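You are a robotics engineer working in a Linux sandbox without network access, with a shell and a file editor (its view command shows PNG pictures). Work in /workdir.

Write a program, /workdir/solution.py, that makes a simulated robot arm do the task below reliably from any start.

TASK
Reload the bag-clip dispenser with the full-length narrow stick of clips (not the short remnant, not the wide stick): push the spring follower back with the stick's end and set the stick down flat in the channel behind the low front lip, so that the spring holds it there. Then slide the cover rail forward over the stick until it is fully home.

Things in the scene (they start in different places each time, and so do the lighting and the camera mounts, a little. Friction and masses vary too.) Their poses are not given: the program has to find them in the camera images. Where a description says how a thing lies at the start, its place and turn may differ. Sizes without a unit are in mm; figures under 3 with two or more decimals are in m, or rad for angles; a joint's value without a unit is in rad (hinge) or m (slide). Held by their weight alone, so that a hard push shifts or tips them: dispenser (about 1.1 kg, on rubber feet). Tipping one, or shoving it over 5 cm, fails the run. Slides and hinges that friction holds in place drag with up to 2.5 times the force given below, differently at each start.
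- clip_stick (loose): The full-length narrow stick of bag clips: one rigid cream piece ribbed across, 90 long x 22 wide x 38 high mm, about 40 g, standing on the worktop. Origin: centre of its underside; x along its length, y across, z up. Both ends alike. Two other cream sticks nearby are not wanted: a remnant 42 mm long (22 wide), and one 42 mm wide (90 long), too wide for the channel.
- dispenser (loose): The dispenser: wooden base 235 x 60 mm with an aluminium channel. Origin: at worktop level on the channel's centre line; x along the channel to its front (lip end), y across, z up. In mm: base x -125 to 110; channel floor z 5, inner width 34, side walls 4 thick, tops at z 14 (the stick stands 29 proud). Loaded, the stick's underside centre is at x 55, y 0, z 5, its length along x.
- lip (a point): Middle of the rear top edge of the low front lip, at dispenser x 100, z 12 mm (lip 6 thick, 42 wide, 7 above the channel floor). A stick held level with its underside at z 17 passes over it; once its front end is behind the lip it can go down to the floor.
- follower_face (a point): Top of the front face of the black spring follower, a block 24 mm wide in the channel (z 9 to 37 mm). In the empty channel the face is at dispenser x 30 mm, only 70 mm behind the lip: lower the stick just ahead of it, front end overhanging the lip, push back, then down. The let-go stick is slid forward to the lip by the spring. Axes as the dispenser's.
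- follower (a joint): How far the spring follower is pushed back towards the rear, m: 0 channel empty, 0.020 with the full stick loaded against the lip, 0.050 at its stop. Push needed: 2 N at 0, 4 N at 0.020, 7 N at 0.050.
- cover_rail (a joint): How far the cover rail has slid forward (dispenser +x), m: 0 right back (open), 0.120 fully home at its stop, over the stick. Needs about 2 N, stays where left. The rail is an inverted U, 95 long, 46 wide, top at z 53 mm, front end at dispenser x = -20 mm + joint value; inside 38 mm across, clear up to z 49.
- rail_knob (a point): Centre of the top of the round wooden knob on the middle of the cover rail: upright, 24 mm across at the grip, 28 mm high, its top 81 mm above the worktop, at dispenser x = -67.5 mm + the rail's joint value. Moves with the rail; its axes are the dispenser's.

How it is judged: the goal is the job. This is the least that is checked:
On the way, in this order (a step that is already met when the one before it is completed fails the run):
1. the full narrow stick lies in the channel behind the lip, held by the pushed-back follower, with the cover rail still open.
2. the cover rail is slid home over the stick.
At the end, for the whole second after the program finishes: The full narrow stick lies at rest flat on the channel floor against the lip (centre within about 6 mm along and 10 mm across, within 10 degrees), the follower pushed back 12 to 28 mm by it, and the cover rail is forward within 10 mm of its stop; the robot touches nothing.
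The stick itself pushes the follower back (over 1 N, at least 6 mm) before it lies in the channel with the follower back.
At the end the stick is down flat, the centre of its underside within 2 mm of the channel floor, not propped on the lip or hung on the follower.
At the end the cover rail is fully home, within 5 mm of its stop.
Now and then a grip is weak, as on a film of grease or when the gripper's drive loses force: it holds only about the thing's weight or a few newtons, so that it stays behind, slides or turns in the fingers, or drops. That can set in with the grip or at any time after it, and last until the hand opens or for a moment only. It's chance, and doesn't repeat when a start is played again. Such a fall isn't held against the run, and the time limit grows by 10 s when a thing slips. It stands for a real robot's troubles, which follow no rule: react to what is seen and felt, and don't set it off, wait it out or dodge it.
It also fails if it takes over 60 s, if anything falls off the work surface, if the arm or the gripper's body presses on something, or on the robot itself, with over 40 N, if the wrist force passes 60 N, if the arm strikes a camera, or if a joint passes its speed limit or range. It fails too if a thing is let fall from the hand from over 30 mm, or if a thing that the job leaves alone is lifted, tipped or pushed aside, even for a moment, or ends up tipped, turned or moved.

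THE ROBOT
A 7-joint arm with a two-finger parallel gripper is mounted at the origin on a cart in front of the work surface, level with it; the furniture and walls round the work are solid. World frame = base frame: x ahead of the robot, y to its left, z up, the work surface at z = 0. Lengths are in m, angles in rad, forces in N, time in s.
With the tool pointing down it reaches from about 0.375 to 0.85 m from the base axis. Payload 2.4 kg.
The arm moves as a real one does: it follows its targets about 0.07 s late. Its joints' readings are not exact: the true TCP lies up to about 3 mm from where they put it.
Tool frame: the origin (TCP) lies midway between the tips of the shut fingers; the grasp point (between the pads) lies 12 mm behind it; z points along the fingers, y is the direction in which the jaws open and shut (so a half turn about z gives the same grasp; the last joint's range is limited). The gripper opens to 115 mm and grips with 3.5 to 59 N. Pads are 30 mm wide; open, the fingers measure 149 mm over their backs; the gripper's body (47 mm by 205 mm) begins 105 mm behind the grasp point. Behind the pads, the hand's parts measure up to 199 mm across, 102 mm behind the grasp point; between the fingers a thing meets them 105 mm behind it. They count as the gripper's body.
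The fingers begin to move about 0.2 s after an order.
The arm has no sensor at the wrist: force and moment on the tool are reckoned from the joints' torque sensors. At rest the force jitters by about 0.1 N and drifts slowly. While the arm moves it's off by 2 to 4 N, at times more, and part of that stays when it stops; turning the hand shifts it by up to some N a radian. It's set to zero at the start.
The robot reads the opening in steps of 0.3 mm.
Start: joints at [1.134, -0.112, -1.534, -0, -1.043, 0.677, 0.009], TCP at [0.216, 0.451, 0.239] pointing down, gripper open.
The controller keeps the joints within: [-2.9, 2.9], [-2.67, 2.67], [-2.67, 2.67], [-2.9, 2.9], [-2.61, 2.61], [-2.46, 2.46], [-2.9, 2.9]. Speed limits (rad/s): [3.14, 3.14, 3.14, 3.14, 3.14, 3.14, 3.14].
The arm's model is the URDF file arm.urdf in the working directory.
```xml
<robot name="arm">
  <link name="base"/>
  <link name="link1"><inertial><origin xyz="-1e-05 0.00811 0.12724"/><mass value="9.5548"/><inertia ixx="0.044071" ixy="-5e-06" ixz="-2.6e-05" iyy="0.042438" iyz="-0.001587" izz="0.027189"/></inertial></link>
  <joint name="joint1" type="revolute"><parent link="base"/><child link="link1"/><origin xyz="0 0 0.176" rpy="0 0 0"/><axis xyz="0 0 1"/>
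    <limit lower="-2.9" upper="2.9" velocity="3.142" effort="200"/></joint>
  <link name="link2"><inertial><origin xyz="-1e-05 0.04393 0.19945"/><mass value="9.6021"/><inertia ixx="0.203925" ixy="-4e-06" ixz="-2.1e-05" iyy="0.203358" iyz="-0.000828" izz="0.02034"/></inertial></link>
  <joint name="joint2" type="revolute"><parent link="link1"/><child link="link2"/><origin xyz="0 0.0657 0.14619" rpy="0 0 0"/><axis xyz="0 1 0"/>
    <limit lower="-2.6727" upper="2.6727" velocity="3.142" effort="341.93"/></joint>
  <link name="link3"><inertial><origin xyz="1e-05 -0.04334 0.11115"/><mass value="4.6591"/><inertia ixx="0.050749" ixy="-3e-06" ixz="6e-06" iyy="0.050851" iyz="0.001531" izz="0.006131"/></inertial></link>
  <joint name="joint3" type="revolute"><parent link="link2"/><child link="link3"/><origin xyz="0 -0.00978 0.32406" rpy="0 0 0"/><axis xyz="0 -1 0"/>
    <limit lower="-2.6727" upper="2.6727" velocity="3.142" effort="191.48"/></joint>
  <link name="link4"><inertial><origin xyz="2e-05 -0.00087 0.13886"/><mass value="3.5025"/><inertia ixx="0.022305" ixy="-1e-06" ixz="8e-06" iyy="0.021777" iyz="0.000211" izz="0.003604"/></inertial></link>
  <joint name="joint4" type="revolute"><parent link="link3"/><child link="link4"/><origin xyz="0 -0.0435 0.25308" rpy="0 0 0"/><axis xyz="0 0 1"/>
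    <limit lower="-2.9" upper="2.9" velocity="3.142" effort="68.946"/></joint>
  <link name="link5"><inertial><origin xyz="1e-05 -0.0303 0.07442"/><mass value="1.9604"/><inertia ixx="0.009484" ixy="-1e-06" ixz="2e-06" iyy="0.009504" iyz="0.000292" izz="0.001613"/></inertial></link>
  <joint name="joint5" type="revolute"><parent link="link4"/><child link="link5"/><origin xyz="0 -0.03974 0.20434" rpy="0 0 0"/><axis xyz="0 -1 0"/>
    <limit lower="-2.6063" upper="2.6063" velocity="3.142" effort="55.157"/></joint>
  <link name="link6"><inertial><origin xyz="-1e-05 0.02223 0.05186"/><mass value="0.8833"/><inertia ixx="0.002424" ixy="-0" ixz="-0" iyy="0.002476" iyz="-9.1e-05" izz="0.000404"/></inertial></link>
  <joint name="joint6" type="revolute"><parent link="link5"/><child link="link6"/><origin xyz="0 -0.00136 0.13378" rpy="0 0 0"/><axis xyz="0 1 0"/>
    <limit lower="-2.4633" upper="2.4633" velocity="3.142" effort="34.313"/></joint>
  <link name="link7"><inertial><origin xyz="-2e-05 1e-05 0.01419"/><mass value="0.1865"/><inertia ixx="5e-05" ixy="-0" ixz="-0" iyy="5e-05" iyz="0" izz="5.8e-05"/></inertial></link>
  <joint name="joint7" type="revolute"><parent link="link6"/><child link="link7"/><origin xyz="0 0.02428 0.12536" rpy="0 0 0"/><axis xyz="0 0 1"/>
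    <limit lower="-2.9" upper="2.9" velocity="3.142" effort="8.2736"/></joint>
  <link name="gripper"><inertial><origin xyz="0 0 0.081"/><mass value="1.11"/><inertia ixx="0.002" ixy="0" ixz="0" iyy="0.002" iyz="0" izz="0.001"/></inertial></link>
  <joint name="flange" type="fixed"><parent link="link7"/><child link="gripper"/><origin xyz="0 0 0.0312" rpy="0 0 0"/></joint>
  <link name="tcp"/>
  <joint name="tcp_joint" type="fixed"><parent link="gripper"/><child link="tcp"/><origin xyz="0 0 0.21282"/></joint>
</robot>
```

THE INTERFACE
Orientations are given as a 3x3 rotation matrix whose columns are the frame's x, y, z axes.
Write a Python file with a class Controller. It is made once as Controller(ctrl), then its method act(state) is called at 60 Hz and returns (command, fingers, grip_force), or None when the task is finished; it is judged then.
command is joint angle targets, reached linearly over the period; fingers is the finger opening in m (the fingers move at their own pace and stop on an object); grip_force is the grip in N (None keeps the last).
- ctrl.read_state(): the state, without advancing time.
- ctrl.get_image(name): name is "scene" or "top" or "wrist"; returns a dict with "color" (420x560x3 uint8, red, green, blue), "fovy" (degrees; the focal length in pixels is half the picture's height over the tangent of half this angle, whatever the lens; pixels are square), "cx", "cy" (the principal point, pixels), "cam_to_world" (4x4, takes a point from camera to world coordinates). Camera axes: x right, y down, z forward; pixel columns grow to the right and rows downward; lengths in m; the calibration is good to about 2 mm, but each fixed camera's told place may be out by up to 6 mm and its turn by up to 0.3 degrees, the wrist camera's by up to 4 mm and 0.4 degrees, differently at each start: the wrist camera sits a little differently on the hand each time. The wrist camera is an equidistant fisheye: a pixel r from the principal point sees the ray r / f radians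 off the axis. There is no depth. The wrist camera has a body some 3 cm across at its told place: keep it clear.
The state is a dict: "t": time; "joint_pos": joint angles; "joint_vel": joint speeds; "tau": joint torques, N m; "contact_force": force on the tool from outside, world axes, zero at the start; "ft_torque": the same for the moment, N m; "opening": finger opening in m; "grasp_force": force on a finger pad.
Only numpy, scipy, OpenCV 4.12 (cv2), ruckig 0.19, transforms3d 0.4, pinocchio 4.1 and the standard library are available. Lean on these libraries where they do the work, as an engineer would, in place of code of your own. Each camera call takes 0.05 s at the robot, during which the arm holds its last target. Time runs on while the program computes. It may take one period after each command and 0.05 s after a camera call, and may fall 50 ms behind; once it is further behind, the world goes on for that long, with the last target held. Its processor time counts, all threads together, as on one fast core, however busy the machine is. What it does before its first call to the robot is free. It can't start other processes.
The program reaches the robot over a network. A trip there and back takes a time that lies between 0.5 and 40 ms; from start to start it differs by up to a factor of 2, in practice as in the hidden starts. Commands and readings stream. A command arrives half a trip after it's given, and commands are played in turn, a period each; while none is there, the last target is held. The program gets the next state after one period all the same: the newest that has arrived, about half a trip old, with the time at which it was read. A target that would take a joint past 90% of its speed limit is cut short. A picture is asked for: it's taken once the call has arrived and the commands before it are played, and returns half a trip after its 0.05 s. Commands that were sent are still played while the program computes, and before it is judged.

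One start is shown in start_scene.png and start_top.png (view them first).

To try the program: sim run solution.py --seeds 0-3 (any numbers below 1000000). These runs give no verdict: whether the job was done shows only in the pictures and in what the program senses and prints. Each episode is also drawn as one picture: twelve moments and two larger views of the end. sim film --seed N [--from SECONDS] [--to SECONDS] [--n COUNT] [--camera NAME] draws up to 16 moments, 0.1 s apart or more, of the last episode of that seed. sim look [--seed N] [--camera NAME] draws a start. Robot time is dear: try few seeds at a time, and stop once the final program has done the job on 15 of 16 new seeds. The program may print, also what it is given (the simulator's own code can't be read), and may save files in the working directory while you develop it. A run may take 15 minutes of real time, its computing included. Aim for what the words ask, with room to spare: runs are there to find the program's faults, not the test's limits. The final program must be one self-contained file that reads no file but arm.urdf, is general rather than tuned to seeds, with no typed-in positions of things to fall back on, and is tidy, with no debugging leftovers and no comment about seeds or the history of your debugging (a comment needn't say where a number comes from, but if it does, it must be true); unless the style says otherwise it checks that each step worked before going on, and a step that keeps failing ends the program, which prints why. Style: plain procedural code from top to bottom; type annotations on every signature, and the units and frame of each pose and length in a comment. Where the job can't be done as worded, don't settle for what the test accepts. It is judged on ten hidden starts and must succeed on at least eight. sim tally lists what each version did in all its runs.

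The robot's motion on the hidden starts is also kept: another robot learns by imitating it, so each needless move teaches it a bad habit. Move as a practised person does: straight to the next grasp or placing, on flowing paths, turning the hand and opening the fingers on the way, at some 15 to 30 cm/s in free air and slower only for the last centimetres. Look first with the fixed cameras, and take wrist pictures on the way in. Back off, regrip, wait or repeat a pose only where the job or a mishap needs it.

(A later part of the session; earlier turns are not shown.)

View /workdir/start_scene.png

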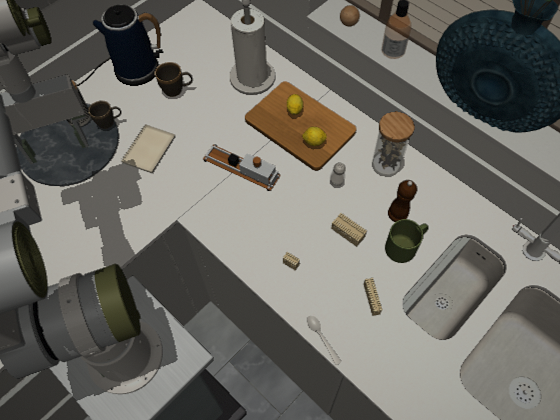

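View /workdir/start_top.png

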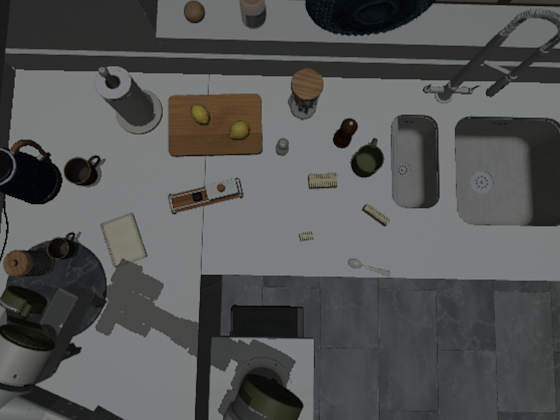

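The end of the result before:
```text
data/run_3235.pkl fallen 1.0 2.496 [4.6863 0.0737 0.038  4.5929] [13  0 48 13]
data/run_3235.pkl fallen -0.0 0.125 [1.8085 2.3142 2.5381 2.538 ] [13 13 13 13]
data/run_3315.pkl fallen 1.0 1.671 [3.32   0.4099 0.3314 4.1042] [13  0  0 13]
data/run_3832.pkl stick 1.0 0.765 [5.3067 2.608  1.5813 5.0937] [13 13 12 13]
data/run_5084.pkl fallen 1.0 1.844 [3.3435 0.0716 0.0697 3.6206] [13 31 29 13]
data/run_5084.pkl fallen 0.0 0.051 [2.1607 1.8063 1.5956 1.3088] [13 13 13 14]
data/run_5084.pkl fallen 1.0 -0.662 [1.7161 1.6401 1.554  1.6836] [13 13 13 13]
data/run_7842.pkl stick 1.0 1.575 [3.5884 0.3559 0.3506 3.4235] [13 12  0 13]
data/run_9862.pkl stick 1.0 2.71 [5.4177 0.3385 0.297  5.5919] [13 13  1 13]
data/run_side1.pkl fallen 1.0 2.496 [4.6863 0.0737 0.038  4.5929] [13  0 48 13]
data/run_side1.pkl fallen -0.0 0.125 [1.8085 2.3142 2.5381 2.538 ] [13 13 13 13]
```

```bash
cd /workdir; sed -i 's/0.55 \* ribs/0.65 * ribs/' p1.py; cat p1.py p2.py p3.py > solution.py; sim run trial.py --seeds 1,14,15,35,44,10
```

```text
seed 1: ran (16.31 s)
  peaks (forces smoothed over 0.04 s; joint_speed as a share of its limit): {'wrist_N': 16.67, 'joint_speed': 0.38}
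  printed:
    survey [0.5259 0.2128] 110 [ 0.4442 -0.2339] 2
    3.08 stick [ 447.6 -235.2   17.5] h -56.1 p 0.0 f 0.96
    4.40 held [2.4 3.9 3.8] h 0.1 p 0.9 f 0.97
    7.12 dispenser [-1.1  0.8  0. ] h 0.4 p -0.0 f 0.90
    7.12 held [3.8 0.1 4.7] h 0.0 p 2.7 f 0.84
    9.32 dispenser [ 0.3 -0.3  0. ] h 0.1 p 0.0 f 1.00
    9.32 held [3.3 0.2 4.9] h 0.2 p 0.4 f 0.87 | in disp [51.8  0.4 37.8] p 0.4
    10.06 contact True 0.4
    10.39 dispenser [ 0.1 -0.1  0.1] h 0.0 p 0.0 f 1.00
    10.39 held [ 9.3 -0.9  7.1] h 0.2 p 0.2 f 0.95 | in disp [55.3  0.5 26.7] p 0.4
    11.72 dispenser [-0.1 -0.8  0. ] h 0.2 p -0.0 f 0.87
    11.72 knob [-60.4   0.2  -0. ] h 0.0 p 0.0 f 1.00
    14.21 dispenser [ 0.3 -0.   0. ] h -0.0 p -0.0 f 1.00
    14.21 knob [52.1  0.9 -0. ] h 0.0 p 0.0 f 1.00
    Done: the stick is loaded and the rail is home.
    data/run_1506.pkl
seed 14: ran (30.17 s, 0.06 s of it while the program computed)
  peaks (forces smoothed over 0.04 s; joint_speed as a share of its limit): {'wrist_N': 13.15, 'joint_speed': 0.23}
  printed:
    survey [0.4715 0.2573] 106 [ 0.6601 -0.2131] 2
    3.43 stick [ 659.4 -219.7   18.6] h -18.0 p -0.0 f 0.96
    4.74 held [1.8 0.1 4.2] h 0.3 p -0.7 f 0.95
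    7.70 dispenser [-1.7  1.9  0. ] h 0.4 p -0.0 f 0.79
    7.70 held [2.6 0.1 5.3] h 0.3 p -2.0 f 0.85
    8.92 WEAK push_follower
    9.90 dispenser [-0.1 -0.4  0.1] h 0.1 p -0.0 f 1.00
    9.90 held [6.9 0.2 7.2] h 0.4 p -0.8 f 0.79 | in disp [56.2  0.4 39.4] p -0.8
    10.60 dispenser [ 0.1 -0.1  0.1] h -0.0 p 0.0 f 1.00
    10.60 held [12.5  0.6  8.4] h 0.7 p -3.3 f 0.79 | in disp [55.9  0.5 39.5] p -2.6
    loading the stick, try 1: the stick keeps slipping in the fingers
    11.53 contact True -3.5
    13.16 fallen1 [463.  294.3  23. ] h 106.1 p 0.1 f 0.78
        up [-0.0022  0.127   0.9919]
    15.03 fallen2 [461.2 294.3  25.4] h 106.1 p -1.4 f 0.81
        up [ 0.0238 -0.0088  0.9997]
        vote 1.248
        vote 1.091
    15.74 stick [465.3 295.1  24.8] h 106.2 p -1.4 f 0.64
    loading the stick, try 2: the wrist camera does not show the stick where it should be
    17.32 fallen1 [462.9 294.2  22.9] h 106.0 p -0.0 f 0.77
        up [0.0001 0.1264 0.992 ]
    19.19 fallen2 [461.2 294.2  25.5] h 106.2 p -1.4 f 0.80
        up [ 0.0247 -0.0067  0.9997]
        vote 1.231
        vote 1.395
    19.91 stick [465.2 295.1  24.8] h 106.2 p -1.4 f 0.62
    loading the stick, try 3: the wrist camera does not show the stick where it should be
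    21.49 fallen1 [463.  294.1  23.1] h 106.0 p 0.3 f 0.78
        up [-0.0045  0.1252  0.9921]
    23.36 fallen2 [461.3 294.3  25.5] h 106.1 p -1.4 f 0.80
        up [ 0.0252 -0.008   0.9996]
        vote 1.205
        vote 1.365
    24.07 stick [465.3 295.   24.7] h 106.2 p -1.4 f 0.62
    loading the stick, try 4: the wrist camera does not show the stick where it should be
    25.65 fallen1 [462.9 294.2  22.8] h 106.0 p -0.0 f 0.77
        up [0.0007 0.1265 0.992 ]
    27.52 fallen2 [461.3 294.3  25.5] h 106.2 p -1.4 f 0.80
        up [ 0.0244 -0.0076  0.9997]
        vote 1.162
        vote 1.363
    28.23 stick [465.3 295.   24.8] h 106.2 p -1.4 f 0.63
    loading the stick, try 5: the wrist camera does not show the stick where it should be
    Stopped: loading the stick keeps failing.
    data/run_9459.pkl
seed 15: ran (38.38 s, 0.08 s of it while the program computed)
  peaks (forces smoothed over 0.04 s; joint_speed as a share of its limit): {'wrist_N': 22.83, 'joint_speed': 0.21}
  printed:
    survey [0.4456 0.2325] 70 [ 0.5955 -0.1437] 2
    3.14 stick [ 594.6 -145.9   14.9] h 43.5 p -0.0 f 0.91
    4.45 held [3.8 4.9 5.4] h -0.1 p 0.2 f 0.95
    6.99 dispenser [-0.6  0.6 -0.1] h -0.8 p 0.0 f 0.71
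    6.99 held [4.5 0.1 7.6] h -0.1 p -0.7 f 0.89
    9.19 dispenser [-2.1 -0.2  0. ] h -0.5 p 0.0 f 1.00
    9.19 held [4.5 0.2 6.9] h -0.0 p -0.1 f 0.84 | in disp [52.9  1.  35.3] p 0.6
    9.88 contact True 4.5
    10.21 dispenser [ 0.5 -0.2 -0. ] h -0.1 p 0.0 f 0.91
    10.21 held [16.7 -2.6 14.5] h -0.4 p -0.5 f 0.86 | in disp [58.7 -1.1 31.9] p 0.6
    loading the stick, try 1: the stick does not lie flat against the lip
    11.60 fallen1 [465.2 276.   26.7] h 68.6 p -0.7 f 0.88
        up [ 0.0114 -0.0076  0.9999]
    12.46 fallen2 [465.9 277.   30.9] h 68.4 p -4.0 f 0.86
        up [ 0.0698 -0.0315  0.9971]
        vote 1.844
        vote 1.829
    13.16 stick [464.4 277.   32.9] h 68.5 p -4.0 f 0.80
    15.14 held [ 2.2  0.2 -1. ] h 0.1 p 3.0 f 0.94
    16.65 dispenser [-0.6  0.4  0.1] h -0.2 p 0.0 f 1.00
    16.65 held [ 1.9 -0.  -1.2] h 0.2 p 3.3 f 0.90 | in disp [51.1  1.2 35.8] p 3.4
    17.16 contact True 4.8
    17.49 dispenser [-0.4  0.1  0. ] h -0.0 p 0.0 f 1.00
    17.49 held [12.8 -1.   0.7] h -0.2 p 4.5 f 0.81 | in disp [56.5 -1.  27.9] p 3.6
    loading the stick, try 2: the stick does not lie flat against the lip
    18.88 fallen1 [464.9 275.4  27.3] h 68.6 p -0.6 f 0.88
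        up [ 0.0109 -0.0064  0.9999]
    19.74 fallen2 [465.4 275.8  29.5] h 68.5 p -1.6 f 0.87
        up [ 0.0273 -0.0259  0.9993]
        vote 1.743
        vote 2.130
    20.43 stick [464.4 277.1  27.4] h 69.0 p -1.6 f 0.80
    22.41 held [ 1.5 -0.   1.1] h -0.1 p 1.4 f 0.91
    23.93 dispenser [-0.3  0.1  0. ] h -0.1 p 0.0 f 1.00
    23.93 held [ 1.5 -0.1  1. ] h 0.1 p 1.5 f 0.94 | in disp [51.3  0.9 36.4] p 1.5
    24.54 contact True 4.2
    24.88 dispenser [ 0.5 -0.3 -0. ] h -0.1 p 0.0 f 0.96
    24.88 held [15.2 -2.  10.7] h 0.0 p -0.5 f 0.83 | in disp [60.4 -1.1 34.4] p -0.0
    loading the stick, try 3: the stick does not lie flat against the lip
    26.25 fallen1 [464.9 275.4  27.6] h 68.6 p -0.6 f 0.87
        up [ 0.0111 -0.0066  0.9999]
    27.11 fallen2 [465.4 275.8  29.5] h 68.5 p -1.5 f 0.86
        up [ 0.0266 -0.029   0.9992]
        vote 1.531
        vote 2.075
    27.81 stick [464.5 277.1  28.5] h 68.9 p -1.5 f 0.80
    29.79 held [ 1.5 -0.   0.4] h -0.0 p 1.7 f 0.93
    31.32 dispenser [-0.5  0.3  0. ] h 0.0 p 0.0 f 1.00
    31.32 held [1.5 0.  0.4] h -0.0 p 1.4 f 0.90 | in disp [52.   0.3 37.4] p 1.3
    31.94 contact True 3.5
    32.27 dispenser [ 0.5 -0.3 -0. ] h 0.0 p 0.0 f 0.98
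    32.27 held [10.3 -1.9  2.8] h -0.0 p 0.3 f 0.76 | in disp [55.4 -0.7 26.5] p 0.7
    33.58 dispenser [-1.5 -0.9  0.2] h -0.0 p -0.0 f 0.84
    33.58 knob [-63.8   0.   -0. ] h 0.0 p 0.0 f 0.98
    36.27 dispenser [ 0.7 -0.   0. ] h -0.1 p -0.0 f 1.00
    36.27 knob [52.3  1.1 -0. ] h 0.0 p 0.0 f 1.00
    Done: the stick is loaded and the rail is home.
    data/run_3315.pkl
seed 35: ran (20.87 s, 0.14 s of it while the program computed)
  peaks (forces smoothed over 0.04 s; joint_speed as a share of its limit): {'wrist_N': 22.53, 'joint_speed': 0.38}
  printed:
    survey [0.5862 0.1673] 110 [ 0.5298 -0.2315] 2
    3.29 stick [ 530.1 -224.7   15.5] h -35.5 p 0.0 f 0.95
    4.60 held [1.4 0.3 0. ] h 0.4 p -0.3 f 0.95
    4.82 WEAK carry_stick
    loading the stick, try 1: the fingers lost their hold
    6.77 fallen1 [ 529.8 -224.9   17. ] h 144.7 p 0.7 f 0.95
        up [-0.0131 -0.0059  0.9999]
    7.51 stick [ 529.2 -224.5   17.9] h -35.3 p 0.0 f 0.96
    8.82 held [1.4 0.1 3. ] h 0.3 p -0.3 f 0.95
    11.35 dispenser [-1.5  0.2  0. ] h 0.3 p 0.0 f 0.92
    11.35 held [ 1.4 -0.1  3.3] h 0.4 p -0.5 f 0.90
    13.54 dispenser [ 0.1 -0.6  0.1] h 0.2 p -0.0 f 1.00
    13.54 held [1.5 0.  3.8] h 0.4 p -0.4 f 0.85 | in disp [51.4  0.5 36.5] p -0.5
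    14.28 contact True 0.3
    14.62 dispenser [ 0.1 -0.2  0.1] h 0.1 p 0.0 f 1.00
    14.62 held [ 7.9 -0.6  6.1] h 0.1 p -0.2 f 0.95 | in disp [54.9  0.2 25.8] p -0.0
    15.95 dispenser [ 0.7 -0.6  0.2] h 0.1 p -0.0 f 0.86
    15.95 knob [-67.9   0.   -0. ] h 0.0 p 0.0 f 1.00
    18.77 dispenser [ 3.5 -0.   0. ] h -0.1 p -0.0 f 1.00
    18.77 knob [51.8  0.2 -0. ] h 0.0 p 0.0 f 1.00
    Done: the stick is loaded and the rail is home.
    data/run_6091.pkl
seed 44: ran (42.22 s, 0.05 s of it while the program computed)
  peaks (forces smoothed over 0.04 s; joint_speed as a share of its limit): {'wrist_N': 14.96, 'joint_speed': 0.24}
  printed:
    survey [0.5504 0.1448] 110 [ 0.5402 -0.3891] 2
    3.73 stick [ 530.7 -392.2   17. ] h 42.9 p -0.0 f 0.96
    5.02 held [4.6 3.8 6.3] h -0.1 p 0.7 f 0.92
    8.03 dispenser [-1.4  0.5 -0.1] h 0.8 p 0.0 f 0.77
    8.03 held [5.  0.  4.5] h 0.1 p 0.6 f 0.95
    10.22 dispenser [-0.1  0.3 -0. ] h 0.3 p 0.0 f 1.00
    10.22 held [5.3 0.1 7. ] h 0.0 p -0.3 f 0.83 | in disp [51.7 -0.3 39.6] p -0.4
    10.95 contact True 0.0
    11.28 dispenser [ 0.3 -0.3  0.1] h 0.2 p 0.0 f 0.99
    11.28 held [13.4 -0.5  8.4] h 0.4 p 4.6 f 0.94 | in disp [57.1  0.6 27.8] p 4.8
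    loading the stick, try 1: the stick does not lie flat against the lip
    12.67 fallen1 [527.2 192.1  26.3] h 111.0 p -1.0 f 0.92
        up [ 0.0168 -0.005   0.9998]
    13.51 fallen2 [527.1 192.4  25.7] h 111.0 p -0.8 f 0.92
        up [0.0146 0.015  0.9998]
        vote 2.672
        vote 2.622
    14.21 stick [525.1 192.4  26.7] h 111.0 p -0.8 f 0.89
    16.18 held [2.2 0.2 4. ] h 0.2 p 2.9 f 0.88
    17.69 dispenser [-0.3 -0.3  0. ] h 0.1 p 0.0 f 1.00
    17.69 held [ 1.8 -0.   4.4] h 0.1 p 1.1 f 0.85 | in disp [51.2  0.4 36.9] p 1.1
    18.32 contact True 2.8
    18.66 dispenser [ 0.2 -0.7  0.1] h 0.1 p 0.0 f 0.94
    18.66 held [14.8 -1.9 14.4] h 0.1 p 1.4 f 0.76 | in disp [60.8 -0.3 35.2] p 1.6
    loading the stick, try 2: the stick does not lie flat against the lip
    20.03 fallen1 [528.7 192.2  23.8] h 111.1 p 0.2 f 0.94
        up [-0.0041  0.0294  0.9996]
    20.88 fallen2 [528.3 193.   27.1] h 110.9 p -1.1 f 0.92
        up [0.0192 0.0094 0.9998]
        vote 2.147
        vote 2.714
    21.58 stick [527.2 193.2  28. ] h 111.7 p -1.1 f 0.89
    23.55 held [ 2.4 -0.1  2.1] h -0.2 p 3.1 f 0.85
    25.07 dispenser [-0.2  0.6  0. ] h 0.0 p 0.0 f 1.00
    25.07 held [2.  0.  6.1] h -0.2 p 0.9 f 0.89 | in disp [51.1 -0.3 40.2] p 0.9
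    25.16 WEAK seat_stick
    25.71 contact True 2.2
    26.04 dispenser [ 0.2 -0.4  0. ] h 0.1 p 0.0 f 0.99
    26.04 held [11.9 -1.8  6.6] h 0.0 p 2.9 f 0.60 | in disp [57.6 -0.2 28.5] p 3.1
    loading the stick, try 3: the stick does not lie flat against the lip
    27.43 fallen1 [528.5 192.2  23.9] h 111.1 p 0.1 f 0.93
        up [-0.0018  0.0275  0.9996]
    28.27 fallen2 [528.1 192.8  26.6] h 111.0 p -0.4 f 0.91
        up [0.0075 0.006  1.    ]
        vote 2.540
        vote 2.838
    28.98 stick [526.8 193.3  27.1] h 111.8 p -0.4 f 0.90
    30.94 held [1.8 0.  2.7] h -0.3 p 1.9 f 0.85
    32.45 dispenser [-0.2  0.4  0. ] h -0.0 p 0.0 f 1.00
    32.45 held [ 1.7 -0.   3.1] h -0.1 p 1.3 f 0.82 | in disp [51.5 -0.  36.6] p 1.3
    33.10 contact True 2.2
    33.43 dispenser [ 0.2 -0.4  0. ] h 0.0 p 0.0 f 0.99
    33.43 held [13.8 -1.8 11.7] h -0.1 p 1.3 f 0.80 | in disp [60.3 -0.5 33.1] p 1.5
    loading the stick, try 4: the stick does not lie flat against the lip
    34.82 fallen1 [528.8 192.4  24.3] h 110.9 p 0.2 f 0.92
        up [-0.0031  0.0232  0.9997]
    35.67 fallen2 [528.6 193.4  27.5] h 110.7 p -2.3 f 0.91
        up [ 0.04   -0.0224  0.9989]
        vote 2.192
        vote 2.503
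    36.37 stick [527.9 193.3  27. ] h 111.6 p -2.3 f 0.89
    38.33 held [ 3.5 -0.   2.8] h 0.0 p 6.7 f 0.83
    39.83 dispenser [-0.3  0.5  0. ] h -0.0 p 0.0 f 1.00
    39.83 held [ 2.5 -0.   2.9] h 0.1 p 4.3 f 0.89 | in disp [50.6 -0.3 36.3] p 4.3
    40.44 contact True 3.5
    40.77 dispenser [-0.  -0.6  0.1] h 0.1 p 0.0 f 0.99
    40.77 held [17.  -2.1 12.5] h -0.3 p 6.2 f 0.92 | in disp [61.3 -0.3 34.9] p 4.2
    loading the stick, try 5: the stick does not lie flat against the lip
    Stopped: loading the stick keeps failing.
    data/run_1589.pkl
seed 10: ran (16.97 s, 0.08 s of it while the program computed)
  peaks (forces smoothed over 0.04 s; joint_speed as a share of its limit): {'wrist_N': 21.01, 'joint_speed': 0.28}
  printed:
    survey [0.5583 0.1466] 74 [ 0.6716 -0.1614] 2
    3.34 stick [ 669.5 -161.    16.3] h -21.2 p 0.0 f 0.97
    4.65 held [2.6 3.9 2.3] h 0.1 p 0.3 f 0.94
    4.86 WEAK carry_stick
    6.91 dispenser [-0.6  0.6  0. ] h -1.2 p -0.0 f 0.75
    6.91 held [3.  0.1 4.9] h 0.2 p -0.7 f 0.89
    9.11 dispenser [0.  0.2 0. ] h -0.7 p -0.0 f 1.00
    9.11 held [4.9 0.1 4.6] h 0.2 p -0.7 f 0.93 | in disp [53.3  0.6 36.9] p -0.8
    9.71 dispenser [-0.   0.4  0. ] h -0.3 p 0.0 f 0.96
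    9.71 held [4.8 0.1 5. ] h 0.2 p -1.2 f 0.96 | in disp [48.7 -1.2 36.6] p -0.6
    10.45 contact True 1.7
    10.78 dispenser [0.1 0.1 0.1] h -0.1 p 0.0 f 0.99
    10.78 held [11.5 -1.7  9.8] h -0.4 p -1.7 f 0.88 | in disp [55.1 -0.9 28.2] p -0.6
    12.09 dispenser [-0.5 -0.5  0. ] h -0.2 p -0.0 f 0.84
    12.09 knob [-65.4   0.2  -0. ] h 0.0 p 0.0 f 0.95
    14.86 dispenser [ 0.5 -0.   0. ] h -0.1 p -0.0 f 1.00
    14.86 knob [52.1  1.1 -0. ] h 0.0 p 0.0 f 1.00
    Done: the stick is loaded and the rail is home.
    data/run_1685.pkl
seed 1 drawn, picture: /workdir/pics/film_17_1.png
seed 10 drawn, picture: /workdir/pics/film_17_10.png
seed 14 drawn, picture: /workdir/pics/film_17_14.png
seed 15 drawn, picture: /workdir/pics/film_17_15.png
seed 35 drawn, picture: /workdir/pics/film_17_35.png
seed 44 drawn, picture: /workdir/pics/film_17_44.png
6 run
```

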